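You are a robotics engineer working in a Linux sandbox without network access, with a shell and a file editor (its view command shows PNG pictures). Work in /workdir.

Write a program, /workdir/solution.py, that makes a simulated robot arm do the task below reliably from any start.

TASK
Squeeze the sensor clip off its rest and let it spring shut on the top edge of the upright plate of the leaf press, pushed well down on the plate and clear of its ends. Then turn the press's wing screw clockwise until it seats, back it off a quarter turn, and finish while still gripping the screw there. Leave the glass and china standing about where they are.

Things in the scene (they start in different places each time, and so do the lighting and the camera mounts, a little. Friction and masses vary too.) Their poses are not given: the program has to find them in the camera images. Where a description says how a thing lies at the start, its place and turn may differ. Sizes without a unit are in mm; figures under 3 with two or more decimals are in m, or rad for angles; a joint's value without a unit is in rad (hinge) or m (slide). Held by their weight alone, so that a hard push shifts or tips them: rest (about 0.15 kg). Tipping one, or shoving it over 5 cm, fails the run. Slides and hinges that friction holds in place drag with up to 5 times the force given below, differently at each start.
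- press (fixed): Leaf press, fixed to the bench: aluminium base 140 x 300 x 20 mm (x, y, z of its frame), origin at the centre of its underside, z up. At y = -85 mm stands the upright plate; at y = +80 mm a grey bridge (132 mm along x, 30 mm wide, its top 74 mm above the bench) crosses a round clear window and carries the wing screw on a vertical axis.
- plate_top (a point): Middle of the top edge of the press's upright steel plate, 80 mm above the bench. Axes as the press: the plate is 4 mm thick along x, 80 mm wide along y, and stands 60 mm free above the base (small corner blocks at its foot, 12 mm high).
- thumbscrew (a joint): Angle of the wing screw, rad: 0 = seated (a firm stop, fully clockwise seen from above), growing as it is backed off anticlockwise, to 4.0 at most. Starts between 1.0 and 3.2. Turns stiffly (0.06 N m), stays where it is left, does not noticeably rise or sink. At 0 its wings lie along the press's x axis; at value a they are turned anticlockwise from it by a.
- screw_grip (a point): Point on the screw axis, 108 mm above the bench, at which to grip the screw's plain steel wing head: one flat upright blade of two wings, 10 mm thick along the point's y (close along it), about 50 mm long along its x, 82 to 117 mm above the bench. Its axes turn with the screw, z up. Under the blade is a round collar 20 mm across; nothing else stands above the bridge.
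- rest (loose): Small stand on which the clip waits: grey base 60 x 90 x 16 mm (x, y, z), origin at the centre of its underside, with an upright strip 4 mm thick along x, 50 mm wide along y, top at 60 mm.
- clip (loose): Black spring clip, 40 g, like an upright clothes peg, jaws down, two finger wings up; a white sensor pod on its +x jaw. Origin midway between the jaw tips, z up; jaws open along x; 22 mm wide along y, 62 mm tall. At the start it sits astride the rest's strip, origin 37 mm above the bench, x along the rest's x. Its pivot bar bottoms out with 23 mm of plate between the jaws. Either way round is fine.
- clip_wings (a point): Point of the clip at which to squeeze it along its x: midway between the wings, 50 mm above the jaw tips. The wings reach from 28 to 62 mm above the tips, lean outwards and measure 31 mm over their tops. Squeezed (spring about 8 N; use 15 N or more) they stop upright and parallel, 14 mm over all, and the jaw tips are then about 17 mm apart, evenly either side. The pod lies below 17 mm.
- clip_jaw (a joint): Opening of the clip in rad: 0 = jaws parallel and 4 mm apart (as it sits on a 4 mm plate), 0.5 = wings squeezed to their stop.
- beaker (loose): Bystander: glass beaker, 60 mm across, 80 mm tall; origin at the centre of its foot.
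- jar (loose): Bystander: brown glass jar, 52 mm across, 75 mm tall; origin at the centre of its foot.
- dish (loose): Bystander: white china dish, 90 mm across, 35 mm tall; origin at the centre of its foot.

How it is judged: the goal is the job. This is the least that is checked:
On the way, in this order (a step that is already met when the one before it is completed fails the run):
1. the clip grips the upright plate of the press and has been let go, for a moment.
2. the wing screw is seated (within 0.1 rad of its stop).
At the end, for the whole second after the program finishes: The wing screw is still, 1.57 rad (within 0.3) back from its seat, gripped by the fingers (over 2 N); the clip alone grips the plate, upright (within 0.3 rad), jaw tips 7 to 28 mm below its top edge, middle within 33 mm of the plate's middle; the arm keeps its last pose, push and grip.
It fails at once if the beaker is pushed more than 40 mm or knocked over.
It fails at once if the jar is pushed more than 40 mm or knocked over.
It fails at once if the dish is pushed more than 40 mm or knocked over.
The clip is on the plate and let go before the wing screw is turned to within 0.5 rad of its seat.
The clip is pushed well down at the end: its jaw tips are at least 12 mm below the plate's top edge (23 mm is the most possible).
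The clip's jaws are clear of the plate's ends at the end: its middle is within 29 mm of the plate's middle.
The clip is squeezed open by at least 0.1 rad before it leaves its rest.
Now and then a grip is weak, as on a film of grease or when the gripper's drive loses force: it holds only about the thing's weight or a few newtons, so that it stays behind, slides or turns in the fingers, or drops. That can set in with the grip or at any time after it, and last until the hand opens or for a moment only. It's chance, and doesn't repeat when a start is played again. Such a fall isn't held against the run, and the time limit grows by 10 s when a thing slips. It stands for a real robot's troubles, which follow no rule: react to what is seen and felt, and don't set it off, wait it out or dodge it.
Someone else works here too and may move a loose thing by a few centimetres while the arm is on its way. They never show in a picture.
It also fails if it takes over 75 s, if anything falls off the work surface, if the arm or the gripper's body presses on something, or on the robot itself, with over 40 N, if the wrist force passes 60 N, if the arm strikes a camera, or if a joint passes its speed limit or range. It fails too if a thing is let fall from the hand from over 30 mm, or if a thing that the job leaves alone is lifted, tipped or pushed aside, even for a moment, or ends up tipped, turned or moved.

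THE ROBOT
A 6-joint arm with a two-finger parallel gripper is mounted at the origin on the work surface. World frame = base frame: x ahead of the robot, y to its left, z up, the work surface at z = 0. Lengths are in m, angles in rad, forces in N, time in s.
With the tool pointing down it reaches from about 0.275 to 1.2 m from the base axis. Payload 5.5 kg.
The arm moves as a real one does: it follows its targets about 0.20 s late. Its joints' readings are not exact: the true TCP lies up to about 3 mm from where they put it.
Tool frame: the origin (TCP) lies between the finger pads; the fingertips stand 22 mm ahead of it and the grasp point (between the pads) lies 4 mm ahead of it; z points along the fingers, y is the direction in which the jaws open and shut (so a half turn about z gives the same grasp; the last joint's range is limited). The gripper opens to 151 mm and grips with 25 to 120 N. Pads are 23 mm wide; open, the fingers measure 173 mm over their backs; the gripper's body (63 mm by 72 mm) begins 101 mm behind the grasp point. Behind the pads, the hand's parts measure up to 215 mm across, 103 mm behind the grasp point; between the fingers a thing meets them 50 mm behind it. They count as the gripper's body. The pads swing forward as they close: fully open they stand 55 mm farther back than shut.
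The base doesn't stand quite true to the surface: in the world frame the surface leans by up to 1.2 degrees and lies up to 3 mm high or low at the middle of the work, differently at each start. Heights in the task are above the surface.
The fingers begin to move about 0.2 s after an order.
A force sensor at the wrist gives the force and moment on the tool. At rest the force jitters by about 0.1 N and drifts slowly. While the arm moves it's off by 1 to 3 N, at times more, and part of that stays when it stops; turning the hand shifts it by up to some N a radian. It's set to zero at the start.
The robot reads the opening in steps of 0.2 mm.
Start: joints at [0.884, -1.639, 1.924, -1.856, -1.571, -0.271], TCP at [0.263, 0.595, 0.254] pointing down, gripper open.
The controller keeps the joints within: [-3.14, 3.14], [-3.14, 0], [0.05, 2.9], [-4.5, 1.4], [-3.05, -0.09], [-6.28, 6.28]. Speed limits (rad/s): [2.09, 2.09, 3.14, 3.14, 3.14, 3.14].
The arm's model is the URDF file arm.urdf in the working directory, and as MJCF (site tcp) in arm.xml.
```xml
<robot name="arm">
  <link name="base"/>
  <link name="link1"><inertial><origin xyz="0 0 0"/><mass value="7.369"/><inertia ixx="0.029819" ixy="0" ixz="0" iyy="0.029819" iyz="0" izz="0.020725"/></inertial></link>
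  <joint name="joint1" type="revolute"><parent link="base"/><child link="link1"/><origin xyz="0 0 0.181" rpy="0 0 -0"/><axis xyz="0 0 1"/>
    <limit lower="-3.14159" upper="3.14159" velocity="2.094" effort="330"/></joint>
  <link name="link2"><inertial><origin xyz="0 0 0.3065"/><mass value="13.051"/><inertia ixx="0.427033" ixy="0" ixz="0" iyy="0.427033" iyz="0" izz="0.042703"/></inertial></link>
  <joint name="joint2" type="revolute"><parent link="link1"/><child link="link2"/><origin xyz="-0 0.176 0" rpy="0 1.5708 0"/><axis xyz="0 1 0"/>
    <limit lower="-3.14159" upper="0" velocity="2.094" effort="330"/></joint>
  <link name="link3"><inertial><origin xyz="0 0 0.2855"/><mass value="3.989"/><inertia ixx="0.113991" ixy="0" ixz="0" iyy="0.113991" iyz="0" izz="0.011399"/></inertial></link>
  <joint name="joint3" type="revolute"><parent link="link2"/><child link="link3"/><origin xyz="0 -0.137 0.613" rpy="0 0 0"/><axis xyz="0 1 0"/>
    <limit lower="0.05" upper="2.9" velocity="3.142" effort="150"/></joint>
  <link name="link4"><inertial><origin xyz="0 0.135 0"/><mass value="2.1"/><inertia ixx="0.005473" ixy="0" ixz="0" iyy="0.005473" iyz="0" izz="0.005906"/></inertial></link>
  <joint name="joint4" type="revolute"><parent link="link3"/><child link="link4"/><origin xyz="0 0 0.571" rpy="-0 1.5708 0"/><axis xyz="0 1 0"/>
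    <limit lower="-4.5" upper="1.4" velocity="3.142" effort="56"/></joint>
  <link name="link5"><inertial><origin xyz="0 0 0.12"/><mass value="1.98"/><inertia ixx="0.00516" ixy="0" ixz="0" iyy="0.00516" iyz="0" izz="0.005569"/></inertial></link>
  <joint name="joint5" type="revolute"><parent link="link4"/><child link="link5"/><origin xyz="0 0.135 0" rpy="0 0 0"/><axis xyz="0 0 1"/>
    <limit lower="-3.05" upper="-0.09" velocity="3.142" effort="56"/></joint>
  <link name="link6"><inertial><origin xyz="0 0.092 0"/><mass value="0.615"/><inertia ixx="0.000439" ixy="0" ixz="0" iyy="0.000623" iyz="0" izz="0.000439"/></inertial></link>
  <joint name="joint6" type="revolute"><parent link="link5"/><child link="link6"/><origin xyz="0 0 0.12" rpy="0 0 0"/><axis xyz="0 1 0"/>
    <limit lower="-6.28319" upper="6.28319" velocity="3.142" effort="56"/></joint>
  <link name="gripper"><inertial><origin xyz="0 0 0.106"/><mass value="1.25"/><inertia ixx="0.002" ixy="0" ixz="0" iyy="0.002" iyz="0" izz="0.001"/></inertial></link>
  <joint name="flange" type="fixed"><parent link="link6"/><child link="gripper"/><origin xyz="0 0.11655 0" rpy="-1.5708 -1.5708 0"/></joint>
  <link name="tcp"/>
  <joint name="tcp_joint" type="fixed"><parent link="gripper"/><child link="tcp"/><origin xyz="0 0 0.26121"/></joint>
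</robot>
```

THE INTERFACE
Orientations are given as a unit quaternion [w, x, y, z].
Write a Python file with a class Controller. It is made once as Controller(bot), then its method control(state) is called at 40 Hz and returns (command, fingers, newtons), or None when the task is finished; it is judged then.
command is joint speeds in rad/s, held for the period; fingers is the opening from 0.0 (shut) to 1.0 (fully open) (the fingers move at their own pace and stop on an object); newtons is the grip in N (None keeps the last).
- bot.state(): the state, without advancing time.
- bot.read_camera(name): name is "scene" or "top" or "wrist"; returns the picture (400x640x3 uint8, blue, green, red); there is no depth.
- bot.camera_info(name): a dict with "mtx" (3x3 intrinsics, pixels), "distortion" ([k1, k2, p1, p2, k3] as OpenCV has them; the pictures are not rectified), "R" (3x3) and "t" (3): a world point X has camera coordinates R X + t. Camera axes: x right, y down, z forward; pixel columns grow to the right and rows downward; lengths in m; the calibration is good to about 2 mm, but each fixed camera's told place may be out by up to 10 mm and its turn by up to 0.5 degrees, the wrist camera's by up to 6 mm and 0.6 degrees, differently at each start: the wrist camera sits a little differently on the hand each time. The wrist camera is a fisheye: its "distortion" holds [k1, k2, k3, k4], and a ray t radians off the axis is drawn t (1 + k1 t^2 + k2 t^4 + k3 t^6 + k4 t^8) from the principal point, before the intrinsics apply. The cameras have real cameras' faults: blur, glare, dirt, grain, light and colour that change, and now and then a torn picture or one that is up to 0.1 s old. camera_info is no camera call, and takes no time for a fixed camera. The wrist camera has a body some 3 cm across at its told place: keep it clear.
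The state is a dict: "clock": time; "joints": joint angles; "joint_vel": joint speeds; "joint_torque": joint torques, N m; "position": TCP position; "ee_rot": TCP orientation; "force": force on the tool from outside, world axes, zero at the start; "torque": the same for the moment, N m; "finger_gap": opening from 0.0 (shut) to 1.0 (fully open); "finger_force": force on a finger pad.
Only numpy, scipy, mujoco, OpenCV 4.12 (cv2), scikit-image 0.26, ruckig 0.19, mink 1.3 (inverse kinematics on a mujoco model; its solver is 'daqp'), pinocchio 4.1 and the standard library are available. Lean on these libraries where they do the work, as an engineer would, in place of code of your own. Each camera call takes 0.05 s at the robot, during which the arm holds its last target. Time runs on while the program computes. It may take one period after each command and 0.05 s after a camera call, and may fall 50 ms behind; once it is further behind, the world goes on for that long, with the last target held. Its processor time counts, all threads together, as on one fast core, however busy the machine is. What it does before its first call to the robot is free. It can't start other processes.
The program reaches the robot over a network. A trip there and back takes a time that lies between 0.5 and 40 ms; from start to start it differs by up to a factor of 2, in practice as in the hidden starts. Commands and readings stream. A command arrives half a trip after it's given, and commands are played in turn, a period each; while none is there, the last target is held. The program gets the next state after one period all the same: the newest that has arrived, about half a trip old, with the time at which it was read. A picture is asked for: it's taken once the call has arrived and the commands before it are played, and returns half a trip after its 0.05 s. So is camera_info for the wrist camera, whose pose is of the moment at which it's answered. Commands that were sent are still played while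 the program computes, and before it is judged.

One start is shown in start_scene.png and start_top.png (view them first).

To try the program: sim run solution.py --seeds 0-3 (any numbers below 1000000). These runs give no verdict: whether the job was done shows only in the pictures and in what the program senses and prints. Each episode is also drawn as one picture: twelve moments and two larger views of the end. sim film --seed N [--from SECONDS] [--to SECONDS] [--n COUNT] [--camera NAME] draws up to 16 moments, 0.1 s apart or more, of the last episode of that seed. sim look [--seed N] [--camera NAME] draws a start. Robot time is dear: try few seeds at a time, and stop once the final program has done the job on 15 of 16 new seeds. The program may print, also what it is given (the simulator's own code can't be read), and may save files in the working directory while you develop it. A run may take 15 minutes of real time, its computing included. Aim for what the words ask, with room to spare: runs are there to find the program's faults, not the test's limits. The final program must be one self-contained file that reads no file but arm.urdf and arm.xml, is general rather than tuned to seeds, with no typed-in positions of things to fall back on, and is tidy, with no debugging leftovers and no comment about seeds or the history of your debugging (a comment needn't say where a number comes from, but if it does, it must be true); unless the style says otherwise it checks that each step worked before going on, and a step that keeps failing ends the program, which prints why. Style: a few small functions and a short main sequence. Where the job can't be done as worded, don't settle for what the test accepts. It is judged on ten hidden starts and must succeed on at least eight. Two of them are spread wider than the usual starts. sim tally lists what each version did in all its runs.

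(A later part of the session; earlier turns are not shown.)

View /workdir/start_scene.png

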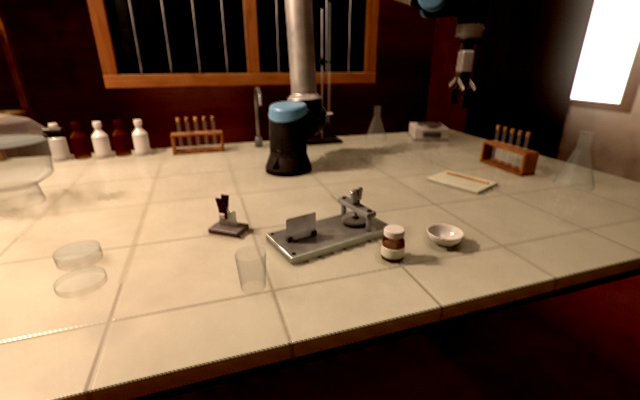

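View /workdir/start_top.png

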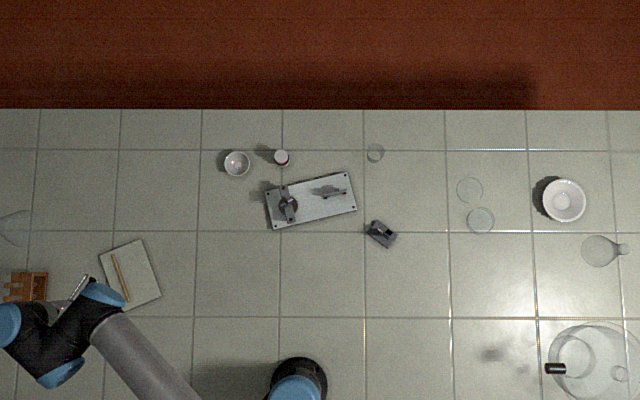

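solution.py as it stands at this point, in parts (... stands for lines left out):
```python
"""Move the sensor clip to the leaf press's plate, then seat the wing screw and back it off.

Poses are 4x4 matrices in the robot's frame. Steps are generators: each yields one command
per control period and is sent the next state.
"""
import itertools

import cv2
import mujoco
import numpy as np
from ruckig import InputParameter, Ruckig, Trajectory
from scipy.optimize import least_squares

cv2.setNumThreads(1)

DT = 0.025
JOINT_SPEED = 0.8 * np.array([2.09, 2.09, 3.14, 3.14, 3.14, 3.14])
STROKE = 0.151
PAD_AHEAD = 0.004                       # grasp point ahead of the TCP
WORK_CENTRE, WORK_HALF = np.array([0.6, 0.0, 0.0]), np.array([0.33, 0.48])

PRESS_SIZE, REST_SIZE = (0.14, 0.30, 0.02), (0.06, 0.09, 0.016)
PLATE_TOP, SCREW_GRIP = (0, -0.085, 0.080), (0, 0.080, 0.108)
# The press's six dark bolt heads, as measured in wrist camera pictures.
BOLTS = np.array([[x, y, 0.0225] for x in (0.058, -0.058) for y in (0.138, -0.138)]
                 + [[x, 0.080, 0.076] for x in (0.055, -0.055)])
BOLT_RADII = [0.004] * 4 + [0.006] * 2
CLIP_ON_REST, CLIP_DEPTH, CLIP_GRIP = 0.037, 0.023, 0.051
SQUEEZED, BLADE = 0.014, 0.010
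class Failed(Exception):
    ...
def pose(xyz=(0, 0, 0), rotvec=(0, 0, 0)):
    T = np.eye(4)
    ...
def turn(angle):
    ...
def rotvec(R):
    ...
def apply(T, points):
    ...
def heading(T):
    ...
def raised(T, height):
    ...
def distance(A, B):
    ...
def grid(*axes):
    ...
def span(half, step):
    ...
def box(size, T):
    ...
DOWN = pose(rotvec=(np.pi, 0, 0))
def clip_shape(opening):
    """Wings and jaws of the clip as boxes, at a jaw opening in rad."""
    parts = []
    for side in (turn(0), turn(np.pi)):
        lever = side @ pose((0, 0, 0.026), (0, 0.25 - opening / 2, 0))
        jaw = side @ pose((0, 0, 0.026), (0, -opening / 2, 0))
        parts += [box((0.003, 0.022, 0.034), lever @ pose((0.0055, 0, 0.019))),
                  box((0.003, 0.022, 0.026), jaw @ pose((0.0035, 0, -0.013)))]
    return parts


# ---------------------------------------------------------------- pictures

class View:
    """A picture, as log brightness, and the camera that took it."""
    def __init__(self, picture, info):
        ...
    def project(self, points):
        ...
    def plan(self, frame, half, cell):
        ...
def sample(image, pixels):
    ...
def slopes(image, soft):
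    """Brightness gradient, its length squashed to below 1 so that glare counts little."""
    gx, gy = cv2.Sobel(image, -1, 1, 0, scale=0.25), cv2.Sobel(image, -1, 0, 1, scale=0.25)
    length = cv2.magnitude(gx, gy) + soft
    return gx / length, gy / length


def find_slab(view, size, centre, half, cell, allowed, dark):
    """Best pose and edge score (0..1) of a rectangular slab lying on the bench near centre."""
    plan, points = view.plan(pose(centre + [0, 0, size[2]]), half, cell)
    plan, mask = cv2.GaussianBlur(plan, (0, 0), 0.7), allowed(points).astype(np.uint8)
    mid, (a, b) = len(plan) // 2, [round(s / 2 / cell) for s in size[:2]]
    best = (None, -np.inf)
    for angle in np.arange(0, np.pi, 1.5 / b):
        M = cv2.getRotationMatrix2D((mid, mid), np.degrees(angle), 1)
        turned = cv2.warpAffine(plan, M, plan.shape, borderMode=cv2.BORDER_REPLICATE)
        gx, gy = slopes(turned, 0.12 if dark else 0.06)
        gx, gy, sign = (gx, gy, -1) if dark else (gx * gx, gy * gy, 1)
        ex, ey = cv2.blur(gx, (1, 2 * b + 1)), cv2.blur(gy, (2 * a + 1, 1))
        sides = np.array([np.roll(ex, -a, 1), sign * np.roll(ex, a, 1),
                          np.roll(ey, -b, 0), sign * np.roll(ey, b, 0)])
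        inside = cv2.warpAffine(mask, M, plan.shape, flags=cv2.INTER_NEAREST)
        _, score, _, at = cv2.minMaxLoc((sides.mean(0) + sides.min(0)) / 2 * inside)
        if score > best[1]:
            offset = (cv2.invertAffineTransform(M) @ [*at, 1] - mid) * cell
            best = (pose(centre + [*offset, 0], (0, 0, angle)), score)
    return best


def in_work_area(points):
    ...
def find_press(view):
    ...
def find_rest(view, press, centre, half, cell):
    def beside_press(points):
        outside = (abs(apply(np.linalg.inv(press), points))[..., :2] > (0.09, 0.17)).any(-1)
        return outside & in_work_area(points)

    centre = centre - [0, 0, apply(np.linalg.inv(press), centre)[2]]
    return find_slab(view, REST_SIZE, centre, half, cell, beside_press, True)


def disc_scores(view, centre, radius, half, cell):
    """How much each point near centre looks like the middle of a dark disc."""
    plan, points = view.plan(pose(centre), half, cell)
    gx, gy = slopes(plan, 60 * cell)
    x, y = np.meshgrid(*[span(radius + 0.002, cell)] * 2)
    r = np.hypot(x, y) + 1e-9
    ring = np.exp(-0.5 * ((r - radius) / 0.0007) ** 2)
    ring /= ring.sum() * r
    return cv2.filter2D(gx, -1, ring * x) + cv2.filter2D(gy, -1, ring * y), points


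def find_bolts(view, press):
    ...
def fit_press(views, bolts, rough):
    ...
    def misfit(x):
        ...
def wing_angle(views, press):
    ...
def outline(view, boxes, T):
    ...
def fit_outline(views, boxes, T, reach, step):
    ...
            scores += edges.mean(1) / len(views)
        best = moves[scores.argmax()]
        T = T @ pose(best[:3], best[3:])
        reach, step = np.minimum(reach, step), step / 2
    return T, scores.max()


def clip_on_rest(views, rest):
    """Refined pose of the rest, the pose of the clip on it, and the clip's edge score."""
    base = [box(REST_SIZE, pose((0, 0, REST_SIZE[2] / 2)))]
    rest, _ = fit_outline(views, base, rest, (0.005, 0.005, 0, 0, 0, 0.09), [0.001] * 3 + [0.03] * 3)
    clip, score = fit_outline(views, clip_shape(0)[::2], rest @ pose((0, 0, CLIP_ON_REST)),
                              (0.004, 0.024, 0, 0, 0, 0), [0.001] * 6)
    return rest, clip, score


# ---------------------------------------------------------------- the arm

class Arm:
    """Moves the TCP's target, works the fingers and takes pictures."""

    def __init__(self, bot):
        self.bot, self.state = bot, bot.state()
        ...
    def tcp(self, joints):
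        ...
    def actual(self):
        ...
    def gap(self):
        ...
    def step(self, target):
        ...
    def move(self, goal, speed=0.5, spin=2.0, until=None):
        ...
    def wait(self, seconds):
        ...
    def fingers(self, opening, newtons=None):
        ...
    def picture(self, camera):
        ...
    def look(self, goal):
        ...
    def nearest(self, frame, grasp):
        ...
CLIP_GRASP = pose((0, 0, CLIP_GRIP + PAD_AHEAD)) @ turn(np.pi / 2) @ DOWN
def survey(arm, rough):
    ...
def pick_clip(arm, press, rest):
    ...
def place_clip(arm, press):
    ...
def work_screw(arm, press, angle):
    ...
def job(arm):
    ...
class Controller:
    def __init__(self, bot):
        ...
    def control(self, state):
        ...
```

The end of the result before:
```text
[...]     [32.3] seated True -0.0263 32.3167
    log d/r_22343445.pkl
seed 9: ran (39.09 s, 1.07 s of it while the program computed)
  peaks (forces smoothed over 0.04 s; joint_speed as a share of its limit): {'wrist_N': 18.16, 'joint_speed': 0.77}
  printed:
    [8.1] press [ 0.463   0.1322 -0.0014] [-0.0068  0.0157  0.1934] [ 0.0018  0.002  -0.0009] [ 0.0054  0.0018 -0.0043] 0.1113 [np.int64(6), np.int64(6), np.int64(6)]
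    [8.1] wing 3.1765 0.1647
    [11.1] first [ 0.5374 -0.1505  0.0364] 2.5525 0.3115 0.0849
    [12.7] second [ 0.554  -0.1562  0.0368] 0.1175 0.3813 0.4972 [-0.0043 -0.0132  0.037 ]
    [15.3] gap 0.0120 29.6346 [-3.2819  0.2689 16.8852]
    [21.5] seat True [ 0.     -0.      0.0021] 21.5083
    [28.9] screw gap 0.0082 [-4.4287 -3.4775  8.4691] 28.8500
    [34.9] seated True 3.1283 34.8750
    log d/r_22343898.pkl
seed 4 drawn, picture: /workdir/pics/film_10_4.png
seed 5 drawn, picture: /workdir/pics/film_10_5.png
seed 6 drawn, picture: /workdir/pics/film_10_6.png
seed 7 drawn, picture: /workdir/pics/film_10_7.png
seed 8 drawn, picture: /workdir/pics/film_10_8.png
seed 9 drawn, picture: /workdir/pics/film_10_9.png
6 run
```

```bash
cd /workdir; cat > v3.py <<'E'
import pickle,sys,numpy as np,cv2
rows=[]
for f in sys.argv[1:]:
    L=pickle.load(open(f'd/r_{f}.pkl','rb')); ims=[]
    for k,(p,i,s) in enumerate(L['views'][4:]):
        x=340 if k not in (0,6) else 320
        m=cv2.resize(p[110:260,x-60:x+80] if k not in(0,6) else p[90:240,190:480],None,fx=1.5,fy=1.5,interpolation=cv2.INTER_CUBIC); ims.append(((m/m.max())**.7*255).astype(np.uint8))
    rows.append(np.hstack(ims))
    g=np.array([[s['clock'],s['finger_gap']*151,s['finger_force'],s['joints'][5]] for s,c in L['st']])
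    m=(g[:,1]<14); print(f,g[m,2].min(),np.percentile(g[m,2],3),g[:,3].min(),g[:,3].max())
cv2.imwrite('m.png',np.vstack(rows))
E
python v3.py 22340632 22340376 22340358 22340004 22343445 22343898
```

View /workdir/m.png

```text
22340632 0.0 29.595997497439384 -2.892229734531076 0.41084083934772025
22340376 0.0 29.59704934358597 -3.167590229223871 0.0867547458513317
22340358 0.0 29.600723031163216 -3.1273630399607066 0.16985574738263706
22340004 0.0 29.583191406726836 -3.2015951709090147 6.237244468210826
22343445 0.0 29.574622464179992 -3.513095076286372 -0.27098453977811765
22343898 0.0 29.603658413887025 -3.3346633007623945 3.0669234238259446
```

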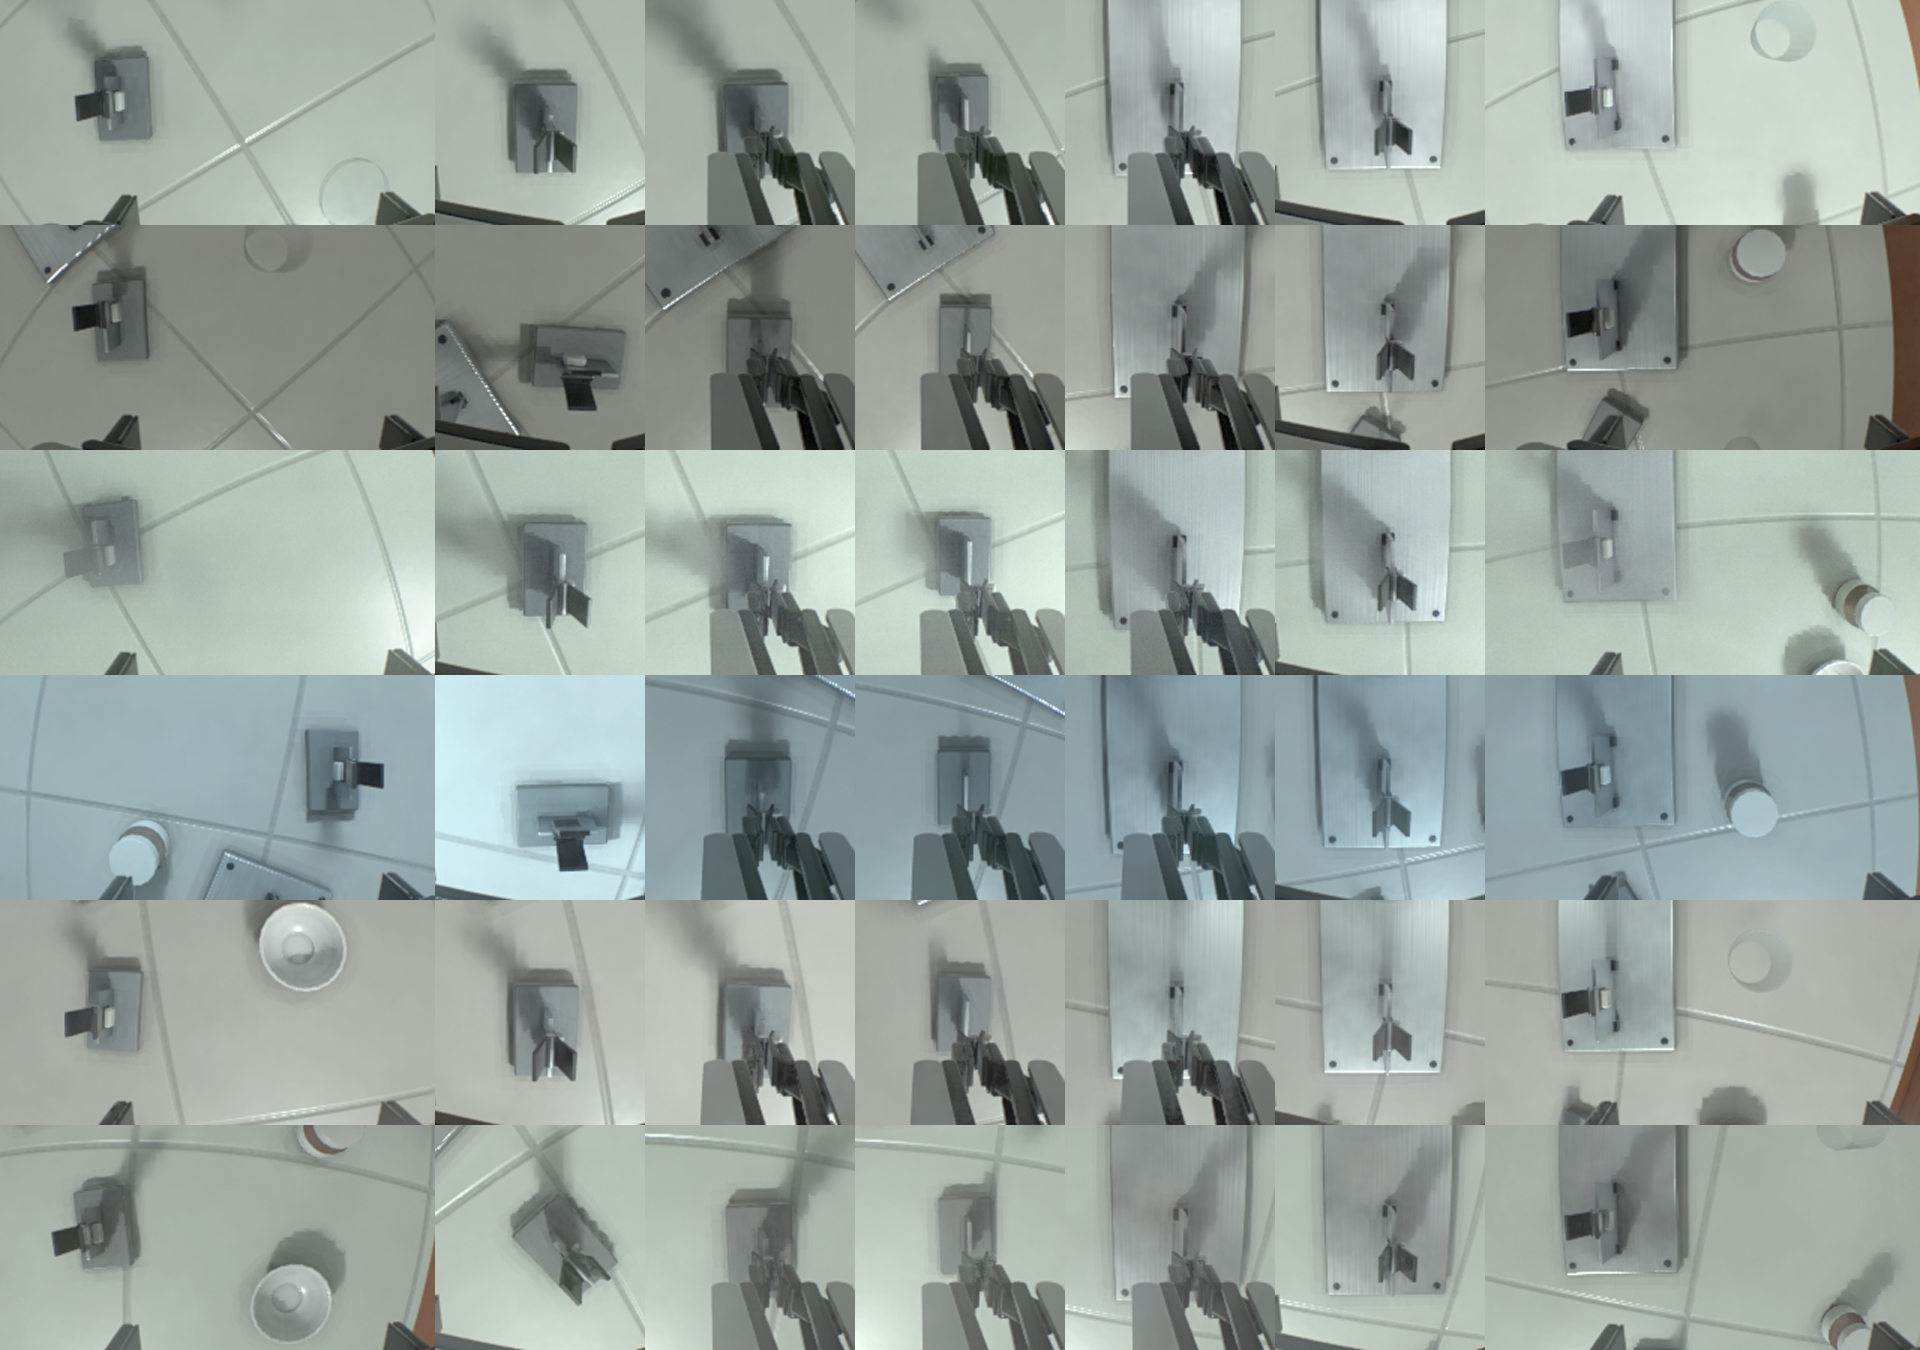

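```bash
cd /workdir; python - <<'E'
import re
s=open('solution.py').read()
a=s.index('def find_slab'); b=s.index('def disc_scores')
s=s[:a]+'''def find_slabs(view, size, centre, half, cell, allowed, dark):
    """Likely (edge score, pose) pairs, best first, of a slab lying on the bench near centre."""
    plan, points = view.plan(pose(centre + [0, 0, size[2]]), half, cell)
    plan, mask = cv2.GaussianBlur(plan, (0, 0), 0.7), allowed(points).astype(np.uint8)
    mid, (a, b) = len(plan) // 2, [round(s / 2 / cell) for s in size[:2]]
    found = []
    for angle in np.linspace(0, np.pi, 2 * b, endpoint=False):
        M = cv2.getRotationMatrix2D((mid, mid), np.degrees(angle), 1)
        turned = cv2.warpAffine(plan, M, plan.shape, borderMode=cv2.BORDER_REPLICATE)
        gx, gy = slopes(turned, 0.12 if dark else 0.06)
        gx, gy, sign = (gx, gy, -1) if dark else (gx * gx, gy * gy, 1)
        ex, ey = cv2.blur(gx, (1, 2 * b + 1)), cv2.blur(gy, (2 * a + 1, 1))
        sides = np.array([np.roll(ex, -a, 1), sign * np.roll(ex, a, 1),
                          np.roll(ey, -b, 0), sign * np.roll(ey, b, 0)])
        inside = cv2.warpAffine(mask, M, plan.shape, flags=cv2.INTER_NEAREST)
        _, score, _, at = cv2.minMaxLoc((3 * sides.mean(0) + sides.min(0)) / 4 * inside)
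        offset = (cv2.invertAffineTransform(M) @ [*at, 1] - mid) * cell
        found.append((score, pose(centre + [*offset, 0], (0, 0, angle))))
    scores = np.array([score for score, _ in found])
    peaks = scores == maximum_filter1d(scores, 7, mode="wrap")
    return [found[i] for i in np.argsort(-scores) if peaks[i]]


def in_work_area(points):
    return (abs(points - WORK_CENTRE)[..., :2] < WORK_HALF).all(-1)


def find_press(view):
    """Rough pose of the press; the dark window marks its +y end."""
    score, press = find_slabs(view, PRESS_SIZE, WORK_CENTRE, 0.6, 0.0035, in_work_area, False)[0]
    if score < 0.2:
        raise Failed("the press is not in the top camera's picture")
    return min((press, press @ turn(np.pi)),
               key=lambda T: np.median(view.plan(T @ pose((0, 0.08, 0.025)), 0.028, 0.004)[0]))


def find_rests(view, press, centre, half, cell):
    """Likely poses of the rest near centre, best first, on the bench that the press stands on."""
    def beside_press(points):
        outside = (abs(apply(np.linalg.inv(press), points))[..., :2] > (0.09, 0.17)).any(-1)
        return outside & in_work_area(points)

    centre = centre - [0, 0, apply(np.linalg.inv(press), centre)[2]]
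    return [T for _, T in find_slabs(view, REST_SIZE, centre, half, cell, beside_press, True)[:4]]


'''+s[b:]
s=s.replace("import itertools\n\n","").replace("from scipy.optimize","from scipy.ndimage import maximum_filter1d\nfrom scipy.optimize")
a=s.index('def clip_on_rest'); b=s.index('# ---------------------------------------------------------------- the arm')
s=s[:a]+'''def fit_astride(views, edge, length, disturbed):
    """Pose and edge score of the clip astride an upright strip, given the middle of its top edge.

    A clip that may have been disturbed is also looked for raised and tilted.
    """
    home = edge @ pose((0, 0, -CLIP_DEPTH))
    step = (0.0015, 0.002, 0.002, 0.1, 1, 1)
    best = fit_outline(views, WINGS, home, (0.006, length / 2, 0, 0, 0, 0), step)
    if disturbed:
        starts = [edge @ pose(rotvec=(tilt, 0, 0)) @ pose((0, 0, -0.013)) for tilt in span(0.8, 0.2)]
        fits = [fit_outline(views, WINGS, T, (0.0015, length / 2, 0.01, 0.1, 0, 0), step) for T in starts]
        free = max(fits, key=lambda fit: fit[1])
        print("astride", best[1], free[1], (np.linalg.inv(home) @ best[0])[:3, 3], (np.linalg.inv(home) @ free[0])[:3, 3], rotvec(np.linalg.inv(home) @ free[0])[0])
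        if free[1] > 1.2 * best[1]:
            return free
    return best


def fit_rest(views, guesses):
    """The guess at the rest's pose, refined, that best explains its base and the clip on it."""
    def fit(guess):
        rest, score = fit_outline(views, REST_BASE, guess, (0.008, 0.008, 0, 0, 0, 0.09),
                                  [0.0013] * 3 + [0.03] * 3)
        c = fit_astride(views, rest @ pose(STRIP_TOP), 0.05, False)
        print("   cand", rest[:2, 3], round(heading(rest) % np.pi, 3), round(score, 2), round(c[1], 2), apply(np.linalg.inv(rest), c[0][:3, 3]))
        return rest, score + c[1]

    return max(map(fit, guesses), key=lambda fit: fit[1])[0]


'''+s[b:]
s=s.replace('''    return parts

''','''    return parts


WINGS = clip_shape(0)[::2]
REST_BASE = [box(REST_SIZE, pose((0, 0, REST_SIZE[2] / 2)))]

''').replace("PLATE_TOP, SCREW_GRIP = (0, -0.085, 0.080), (0, 0.080, 0.108)","PLATE_TOP, STRIP_TOP, SCREW_GRIP = (0, -0.085, 0.080), (0, 0, 0.060), (0, 0.080, 0.108)")
open('solution.py','w').write(s)
E
cat > t3.py <<'E'
from solution import *
import pickle,glob,time
np.set_printoptions(precision=4,suppress=True,linewidth=160)
def draw(v,pic,items,c):
    u=v.project(c).round().astype(int); o=u-45; K=3
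    m=cv2.resize(cv2.getRectSubPix(pic,(91,91),tuple(map(float,u))),None,fx=K,fy=K,interpolation=cv2.INTER_CUBIC); m=((m/m.max())**.7*255).astype(np.uint8)
    for b,T in items:
        for p in v.project(apply(T,outline(v,b,T)[0])): cv2.circle(m,((p-o+.5)*K-.5).round().astype(int),1,(0,0,255),-1)
    return m
if __name__=='__main__':
  rows=[]
  for f in sorted(glob.glob('d/r_*')):
    L=pickle.load(open(f,'rb')); press,mount,_=L['press']; V=[View(p,i) for p,i,s in L['views']]; P=[v[0] for v in L['views']]
    for v in V[1:]: v.mount=mount
    print(f); r0=find_rests(V[0],press,WORK_CENTRE,.55,.003)[0]; t=time.time()
    r1=fit_rest(V[4:5],find_rests(V[4],press,r0[:3,3],.15,.002)); print(time.time()-t)
    r2=fit_rest(V[5:6],find_rests(V[5],press,r1[:3,3],.15,.002)); print()
    r=fit_rest(V[4:6],[r1,r2]); t=time.time()
    c,s=fit_astride(V[4:6],r@pose(STRIP_TOP),.05,True); print(time.time()-t)
    c2,s=fit_astride(V[9:11],press@pose(PLATE_TOP),.08,True)
    rows.append(np.vstack([draw(V[i],P[i],[(REST_BASE,r),(WINGS,c)],c[:3,3]) for i in (4,5)]+[draw(V[i],P[i],[(WINGS,c2)],c2[:3,3]) for i in (9,10)]))
  cv2.imwrite('m.png',np.hstack(rows))
E
python t3.py
```

View /workdir/m.png

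```text
d/r_22332737.pkl
   cand [ 0.3463 -0.2115] 2.39 0.3 0.17 [-0.0068  0.0255  0.037 ]
   cand [ 0.3491 -0.2356] 0.605 0.27 0.26 [ 0.0041 -0.001   0.037 ]
   cand [ 0.3568 -0.2067] 1.063 0.28 0.2 [-0.0049 -0.021   0.037 ]
0.1091163158416748
   cand [ 0.3561 -0.2303] 2.559 0.39 0.57 [-0.0022  0.0155  0.037 ]
   cand [ 0.3728 -0.2339] 3.112 0.26 0.3 [-0.0045 -0.0155  0.037 ]
   cand [ 0.3523 -0.2358] 0.515 0.22 0.34 [ 0.0083 -0.01    0.037 ]
   cand [ 0.3753 -0.2142] 1.067 0.25 0.18 [0.0034 0.0225 0.037 ]

   cand [ 0.3498 -0.2394] 0.552 0.23 0.17 [0.0068 0.001  0.037 ]
   cand [ 0.3579 -0.2323] 2.566 0.41 0.41 [0.0004 0.0145 0.037 ]
astride 0.4138465 0.4450683 [0.0004 0.0145 0.    ] [ 0.     0.015 -0.003] 0.0
0.27581334114074707
astride 0.48030496 0.49669665 [-0.0007 -0.      0.    ] [-0.0007 -0.      0.002 ] 0.0
d/r_22340004.pkl
   cand [ 0.5117 -0.272 ] 1.796 0.43 0.2 [-0.0019 -0.0045  0.037 ]
   cand [ 0.5226 -0.2528] 0.248 0.47 0.45 [ 0.0037 -0.0055  0.037 ]
   cand [ 0.5102 -0.2406] 2.65 0.29 0.15 [-0.0011  0.0165  0.037 ]
   cand [ 0.5174 -0.2684] 0.706 0.21 0.2 [0.0015 0.015  0.037 ]
0.09780120849609375
   cand [ 0.5231 -0.2537] 0.244 0.47 0.45 [-0.0068 -0.0045  0.037 ]
   cand [ 0.5312 -0.225 ] 1.792 0.43 0.03 [-0.0049 -0.016   0.037 ]
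   cand [ 0.5273 -0.2356] 0.992 0.26 0.14 [-0.0011 -0.016   0.037 ]

   cand [ 0.5226 -0.2528] 0.241 0.47 0.4 [ 0.0008 -0.004   0.037 ]
   cand [ 0.5228 -0.2528] 0.244 0.47 0.4 [ 0.0004 -0.004   0.037 ]
astride 0.3970982 0.4176653 [ 0.0008 -0.004   0.    ] [ 0.0004 -0.003  -0.0015] 0.024999999999998423
0.22883176803588867
astride 0.44931066 0.4813444 [-0.0008 -0.0015  0.    ] [0.     0.     0.0045] 0.024999999999998423
d/r_22340358.pkl
   cand [ 0.5535 -0.2519] 2.743 0.39 0.2 [0.0038 0.0105 0.037 ]
   cand [ 0.5469 -0.2304] 1.214 0.3 0.15 [-0.0064 -0.0255  0.037 ]
   cand [ 0.4701 -0.4051] 1.672 0.21 0.05 [0.0071 0.006  0.037 ]
   cand [ 0.5649 -0.2304] 0.462 0.18 0.09 [ 0.0015 -0.01    0.037 ]
0.10368943214416504
   cand [ 0.5507 -0.2508] 2.736 0.4 0.48 [-0.0045  0.0095  0.037 ]
   cand [ 0.5501 -0.2597] 0.815 0.24 0.18 [-0.      0.0175  0.037 ]
   cand [ 0.548  -0.2519] 2.187 0.24 0.2 [-0.0019  0.      0.037 ]
   cand [ 0.4085 -0.3514] 1.222 0.19 0.04 [-0.0082  0.0235  0.037 ]

   cand [ 0.5541 -0.2521] 2.751 0.37 0.33 [-0.0007  0.01    0.037 ]
   cand [ 0.5543 -0.2524] 2.743 0.37 0.33 [-0.0004  0.0095  0.037 ]
astride 0.32887465 0.3345633 [-0.0008  0.01    0.    ] [-0.0008  0.0111 -0.0012] 0.024999999999998426
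0.23075413703918457
astride 0.35472137 0.37051633 [ 0.     -0.0005  0.    ] [0.     0.     0.0025] 0.0
d/r_22340376.pkl
   cand [ 0.5668 -0.17  ] 0.894 0.36 0.19 [ 0.0023 -0.022   0.037 ]
   cand [ 0.5618 -0.1965] 2.428 0.5 0.51 [-0.0019 -0.009   0.037 ]
   cand [ 0.5711 -0.18  ] 1.691 0.32 0.21 [-0.0083  0.0145  0.037 ]
   cand [ 0.5639 -0.191 ] 1.349 0.28 0.21 [-0.0041  0.002   0.037 ]
0.10261702537536621
   cand [ 0.5459 -0.204 ] 1.082 0.32 0.19 [ 0.0071 -0.0115  0.037 ]
   cand [ 0.5692 -0.1887] 2.42 0.43 0.57 [0.0004 0.003  0.037 ]
   cand [ 0.5674 -0.1856] 1.691 0.27 0.26 [-0.0064  0.004   0.037 ]
   cand [ 0.5636 -0.1982] 0.349 0.24 0.21 [0.0083 0.0175 0.037 ]

   cand [ 0.5625 -0.1962] 2.42 0.46 0.51 [-0.0011 -0.008   0.037 ]
   cand [ 0.5692 -0.1887] 2.413 0.43 0.51 [-0.0011  0.002   0.037 ]
astride 0.5131633 0.52189636 [-0.0011 -0.008   0.    ] [-0.0007 -0.0065 -0.0009] 0.02499999999998954
0.2084946632385254
astride 0.44524866 0.4535417 [ 0.0026 -0.001   0.    ] [ 0.0026 -0.0003 -0.0012] 0.025000000000007308
d/r_22340632.pkl
   cand [ 0.4914 -0.3529] 2.608 0.51 0.5 [-0.006  -0.0005  0.037 ]
   cand [ 0.4732 -0.3638] 1.142 0.35 0.18 [ 0.0004 -0.013   0.037 ]
   cand [ 0.4776 -0.3637] 0.195 0.29 0.13 [ 0.0045 -0.0105  0.037 ]
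   cand [ 0.4925 -0.3401] 1.849 0.29 0.21 [-0.0056 -0.0185  0.037 ]
0.10648608207702637
   cand [ 0.4915 -0.3411] 2.63 0.44 0.5 [-0.0052  0.0105  0.037 ]
   cand [ 0.5091 -0.3475] 0.196 0.28 0.37 [-0.0007 -0.009   0.037 ]
   cand [ 0.3674 -0.3634] 1.041 0.15 0.1 [-0.0068 -0.0145  0.037 ]
   cand [ 0.4911 -0.3346] 1.578 0.21 0.16 [ 0.0041 -0.001   0.037 ]

   cand [ 0.4909 -0.3519] 2.6 0.4 0.39 [-0.0011  0.001   0.037 ]
   cand [ 0.491 -0.352] 2.6 0.4 0.4 [-0.0019  0.0015  0.037 ]
astride 0.39985615 0.44306952 [-0.0019  0.0015  0.    ] [-0.0011  0.0005 -0.003 ] -0.024999999999998423
0.21459722518920898
astride 0.48041347 0.4948809 [-0.0004 -0.0005  0.    ] [-0.0004 -0.0014  0.0022] -0.025000000000007305
d/r_22343445.pkl
   cand [ 0.5324 -0.2468] 2.92 0.41 0.4 [-0.0064  0.012   0.037 ]
   cand [ 0.5168 -0.2415] 2.593 0.3 0.13 [-0.0082  0.02    0.037 ]
   cand [ 0.4739 -0.3958] 1.436 0.25 0.18 [ 0.0075 -0.005   0.037 ]
   cand [ 0.5193 -0.2736] 0.598 0.23 0.19 [-0.0015  0.0135  0.037 ]
0.09383821487426758
   cand [ 0.5276 -0.2464] 2.908 0.46 0.56 [-0.0053  0.014   0.037 ]
   cand [ 0.4652 -0.3921] 1.101 0.32 0.22 [-0.0034  0.0185  0.037 ]
   cand [ 0.5452 -0.2467] 0.406 0.24 0.35 [-0.0015 -0.013   0.037 ]
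   cand [ 0.5356 -0.2677] 1.537 0.27 0.14 [ 0.0083 -0.0085  0.037 ]

   cand [ 0.53   -0.2469] 2.905 0.3 0.45 [-0.0034  0.0135  0.037 ]
   cand [ 0.5296 -0.2466] 2.923 0.3 0.45 [-0.0034  0.014   0.037 ]
astride 0.44702116 0.46682066 [-0.0034  0.014   0.    ] [-0.0034  0.0145 -0.003 ] 0.0
0.20340394973754883
astride 0.47304896 0.49511588 [-0.0004  0.     -0.    ] [-0.     -0.0015  0.005 ] -0.04999999999999928
d/r_22343898.pkl
   cand [ 0.5576 -0.1513] 0.068 0.36 0.37 [-0.0038 -0.0045  0.037 ]
   cand [ 0.536  -0.1479] 2.593 0.32 0.09 [-0.0052 -0.0025  0.037 ]
   cand [ 0.5494 -0.1677] 1.191 0.25 0.13 [-0.0022 -0.0105  0.037 ]
0.08953309059143066
   cand [ 0.5558 -0.1421] 0.139 0.41 0.54 [-0.0045 -0.0145  0.037 ]
   cand [ 0.5391 -0.1283] 1.736 0.25 0.18 [-0.0068 -0.0055  0.037 ]

   cand [ 0.5539 -0.1512] 0.15 0.39 0.5 [-0.0011 -0.005   0.037 ]
   cand [ 0.5539 -0.1513] 0.147 0.39 0.5 [-0.0011 -0.005   0.037 ]
astride 0.49752533 0.51223344 [-0.0011 -0.005   0.    ] [-0.0011 -0.0067 -0.0019] -0.024999999999998423
0.2222576141357422
astride 0.40066588 0.47907573 [0. 0. 0.] [-0.0004 -0.0004  0.0066] -0.02499999999999842
```

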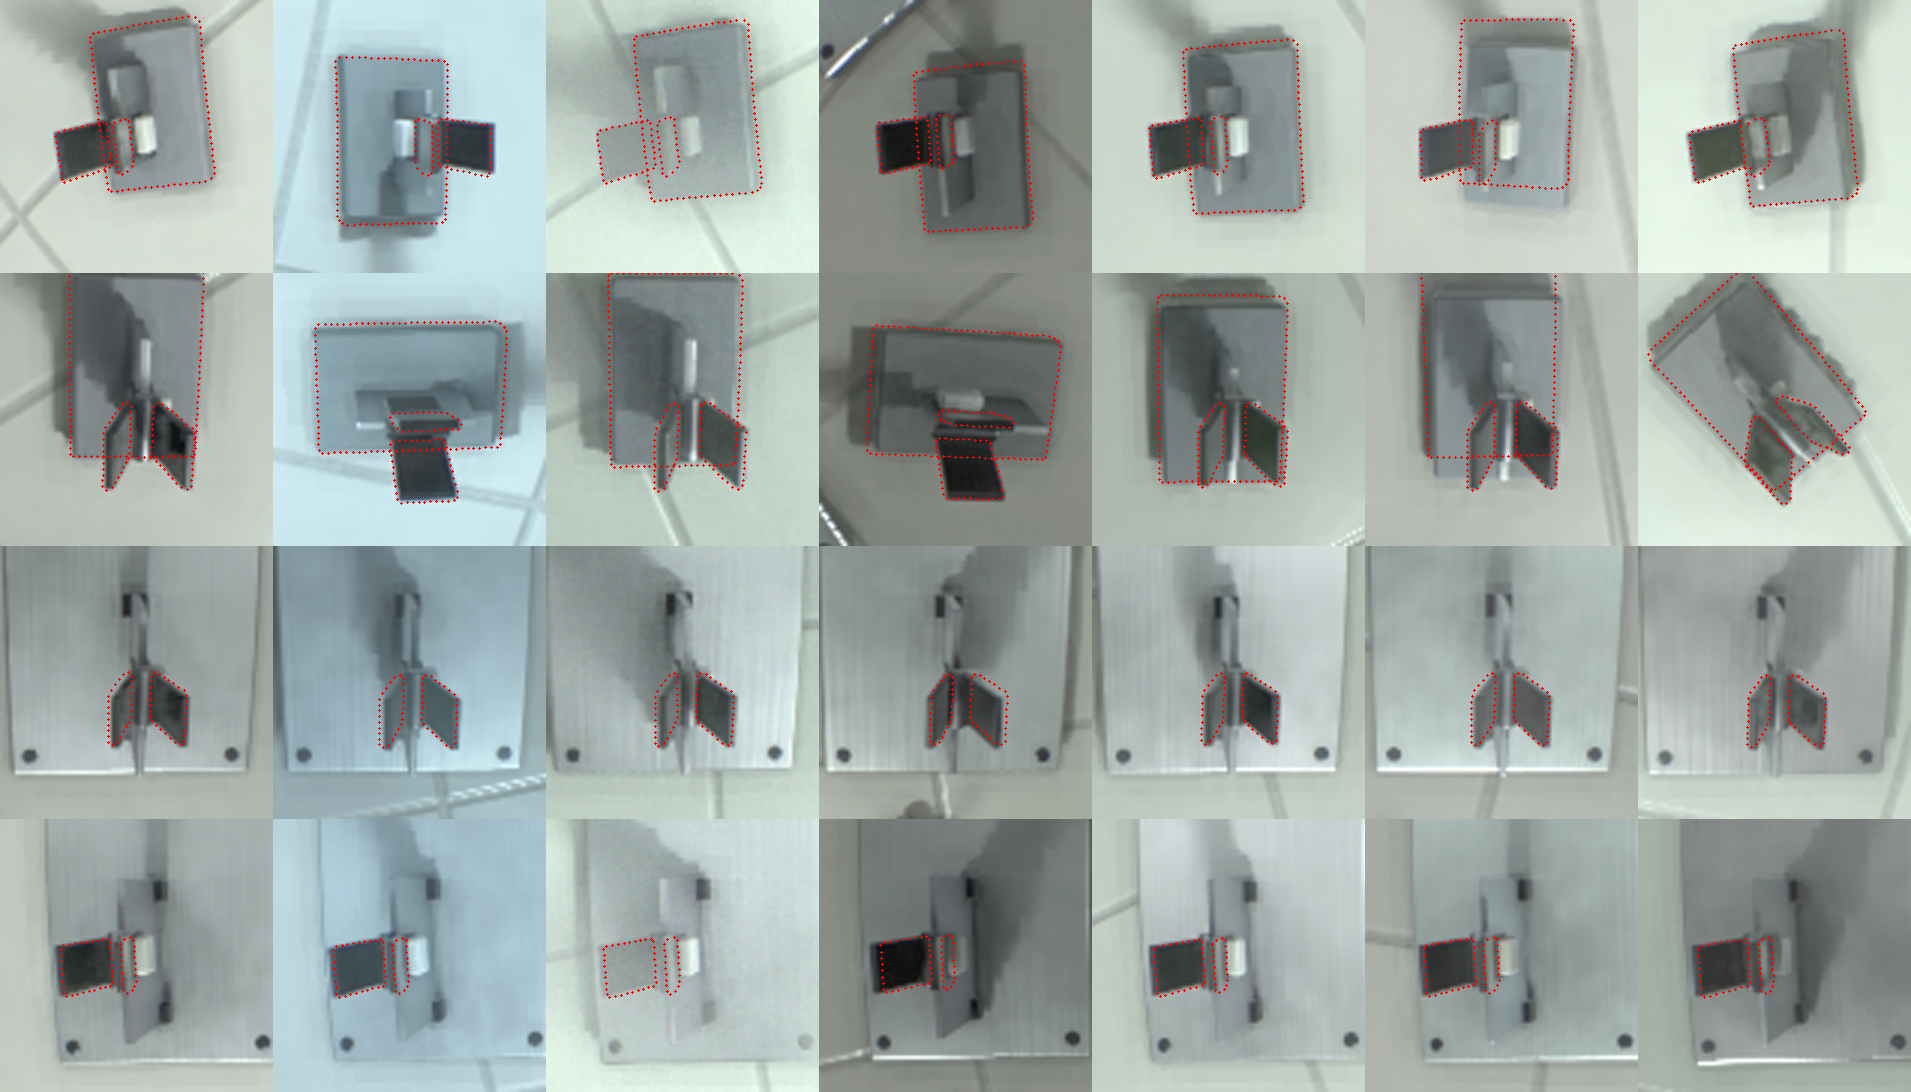

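```bash
cd /workdir; cat > t4.py <<'E'
import solution as S, pickle,glob,numpy as np
from solution import *
np.set_printoptions(precision=2,suppress=True,linewidth=160)
S.print=lambda *a:None
sl=S.slopes
for soft in (.15,.08,.04,.02):
  S.slopes=lambda im,s:sl(im,soft if s==.15 else s); out=[]
  for f in sorted(glob.glob('d/r_*')):
    L=pickle.load(open(f,'rb')); press,mount,_=L['press']; V=[View(p,i) for p,i,s in L['views']]
    for v in V[1:]: v.mount=mount
    r=fit_rest(V[5:6],find_rests(V[5],press,find_rests(V[0],press,WORK_CENTRE,.55,.003)[0][:3,3],.15,.002))
    E=press@pose(PLATE_TOP)
    c,s=fit_astride(V[4:6],r@pose(STRIP_TOP),.07,False); c2,s2=fit_astride(V[9:11],E,.08,True)
    one=[fit_outline([v],WINGS,c,[0]*6,[1]*6)[1] for v in V[4:6]]
    out.append([s,*one,s2,(np.linalg.inv(E)@c2)[2,3]*1000,fit_astride(V[1:3],E,.08,True)[1],fit_astride(V[2:4],E,.08,True)[1],fit_astride(V[4:6],r@pose((.025,0,.06)),.07,False)[1],heading(r)%np.pi,*c[:2,3]*1000])
  print(soft);print(np.array(out))
E
python t4.py
```

```text
0.15
[[   0.41    0.26    0.56    0.48  -23.      0.14    0.11    0.18    2.57  349.92 -244.05]
 [   0.4     0.43    0.37    0.45  -23.      0.14    0.1     0.12    0.24  524.18 -256.65]
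 [   0.33    0.17    0.49    0.35  -23.      0.16    0.15    0.13    2.74  550.94 -261.32]
 [   0.52    0.49    0.54    0.45  -23.      0.14    0.13    0.15    2.43  568.49 -191.03]
 [   0.4     0.3     0.49    0.48  -23.      0.19    0.16    0.16    2.62  491.36 -353.33]
 [   0.45    0.34    0.55    0.47  -23.      0.14    0.11    0.16    2.9   529.86 -260.9 ]
 [   0.5     0.48    0.52    0.4   -23.      0.13    0.14    0.11    0.14  553.82 -156.17]]
0.08
[[   0.45    0.28    0.62    0.54  -23.      0.17    0.15    0.22    2.57  349.92 -244.05]
 [   0.43    0.48    0.39    0.51  -23.      0.16    0.12    0.15    0.24  524.23 -256.84]
 [   0.37    0.2     0.54    0.42  -23.      0.21    0.2     0.17    2.74  550.94 -261.32]
 [   0.56    0.53    0.59    0.51  -23.      0.19    0.16    0.17    2.42  568.59 -190.89]
 [   0.43    0.37    0.48    0.53  -23.      0.24    0.21    0.2     2.56  491.7  -354.34]
 [   0.49    0.37    0.62    0.53  -23.      0.18    0.12    0.2     2.9   529.86 -260.9 ]
 [   0.55    0.53    0.57    0.46  -23.      0.18    0.18    0.31    0.15  554.01 -155.87]]
0.04
[[   0.48    0.31    0.66    0.58  -23.      0.19    0.17    0.26    2.53  349.92 -244.13]
 [   0.48    0.37    0.59    0.55  -23.      0.2     0.17    0.18    0.24  517.8  -258.91]
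 [   0.41    0.27    0.56    0.48  -23.      0.26    0.24    0.22    2.73  552.02 -262.37]
 [   0.59    0.55    0.63    0.57  -23.      0.25    0.16    0.19    2.41  568.58 -190.89]
 [   0.45    0.33    0.56    0.56  -23.      0.29    0.26    0.24    2.57  489.76 -352.67]
 [   0.52    0.37    0.68    0.57  -23.      0.22    0.15    0.25    2.9   529.13 -260.72]
 [   0.6     0.61    0.58    0.52  -23.      0.23    0.22    0.37    0.15  554.3  -155.32]]
0.02
[[   0.49    0.34    0.65    0.61  -23.      0.23    0.19    0.29    2.56  350.18 -244.83]
 [   0.51    0.4     0.63    0.59  -23.      0.25    0.21    0.22    0.24  517.85 -258.9 ]
 [   0.45    0.3     0.6     0.52  -23.      0.31    0.27    0.28    2.73  552.02 -262.37]
 [   0.6     0.56    0.65    0.61  -23.      0.31    0.2     0.21    2.41  568.58 -190.89]
 [   0.48    0.35    0.62    0.59  -23.      0.33    0.32    0.28    2.59  489.86 -352.11]
 [   0.55    0.38    0.72    0.6   -23.      0.26    0.22    0.3     2.9   528.87 -261.12]
 [   0.63    0.68    0.58    0.56  -23.      0.28    0.26    0.4     0.15  554.6  -154.77]]
```

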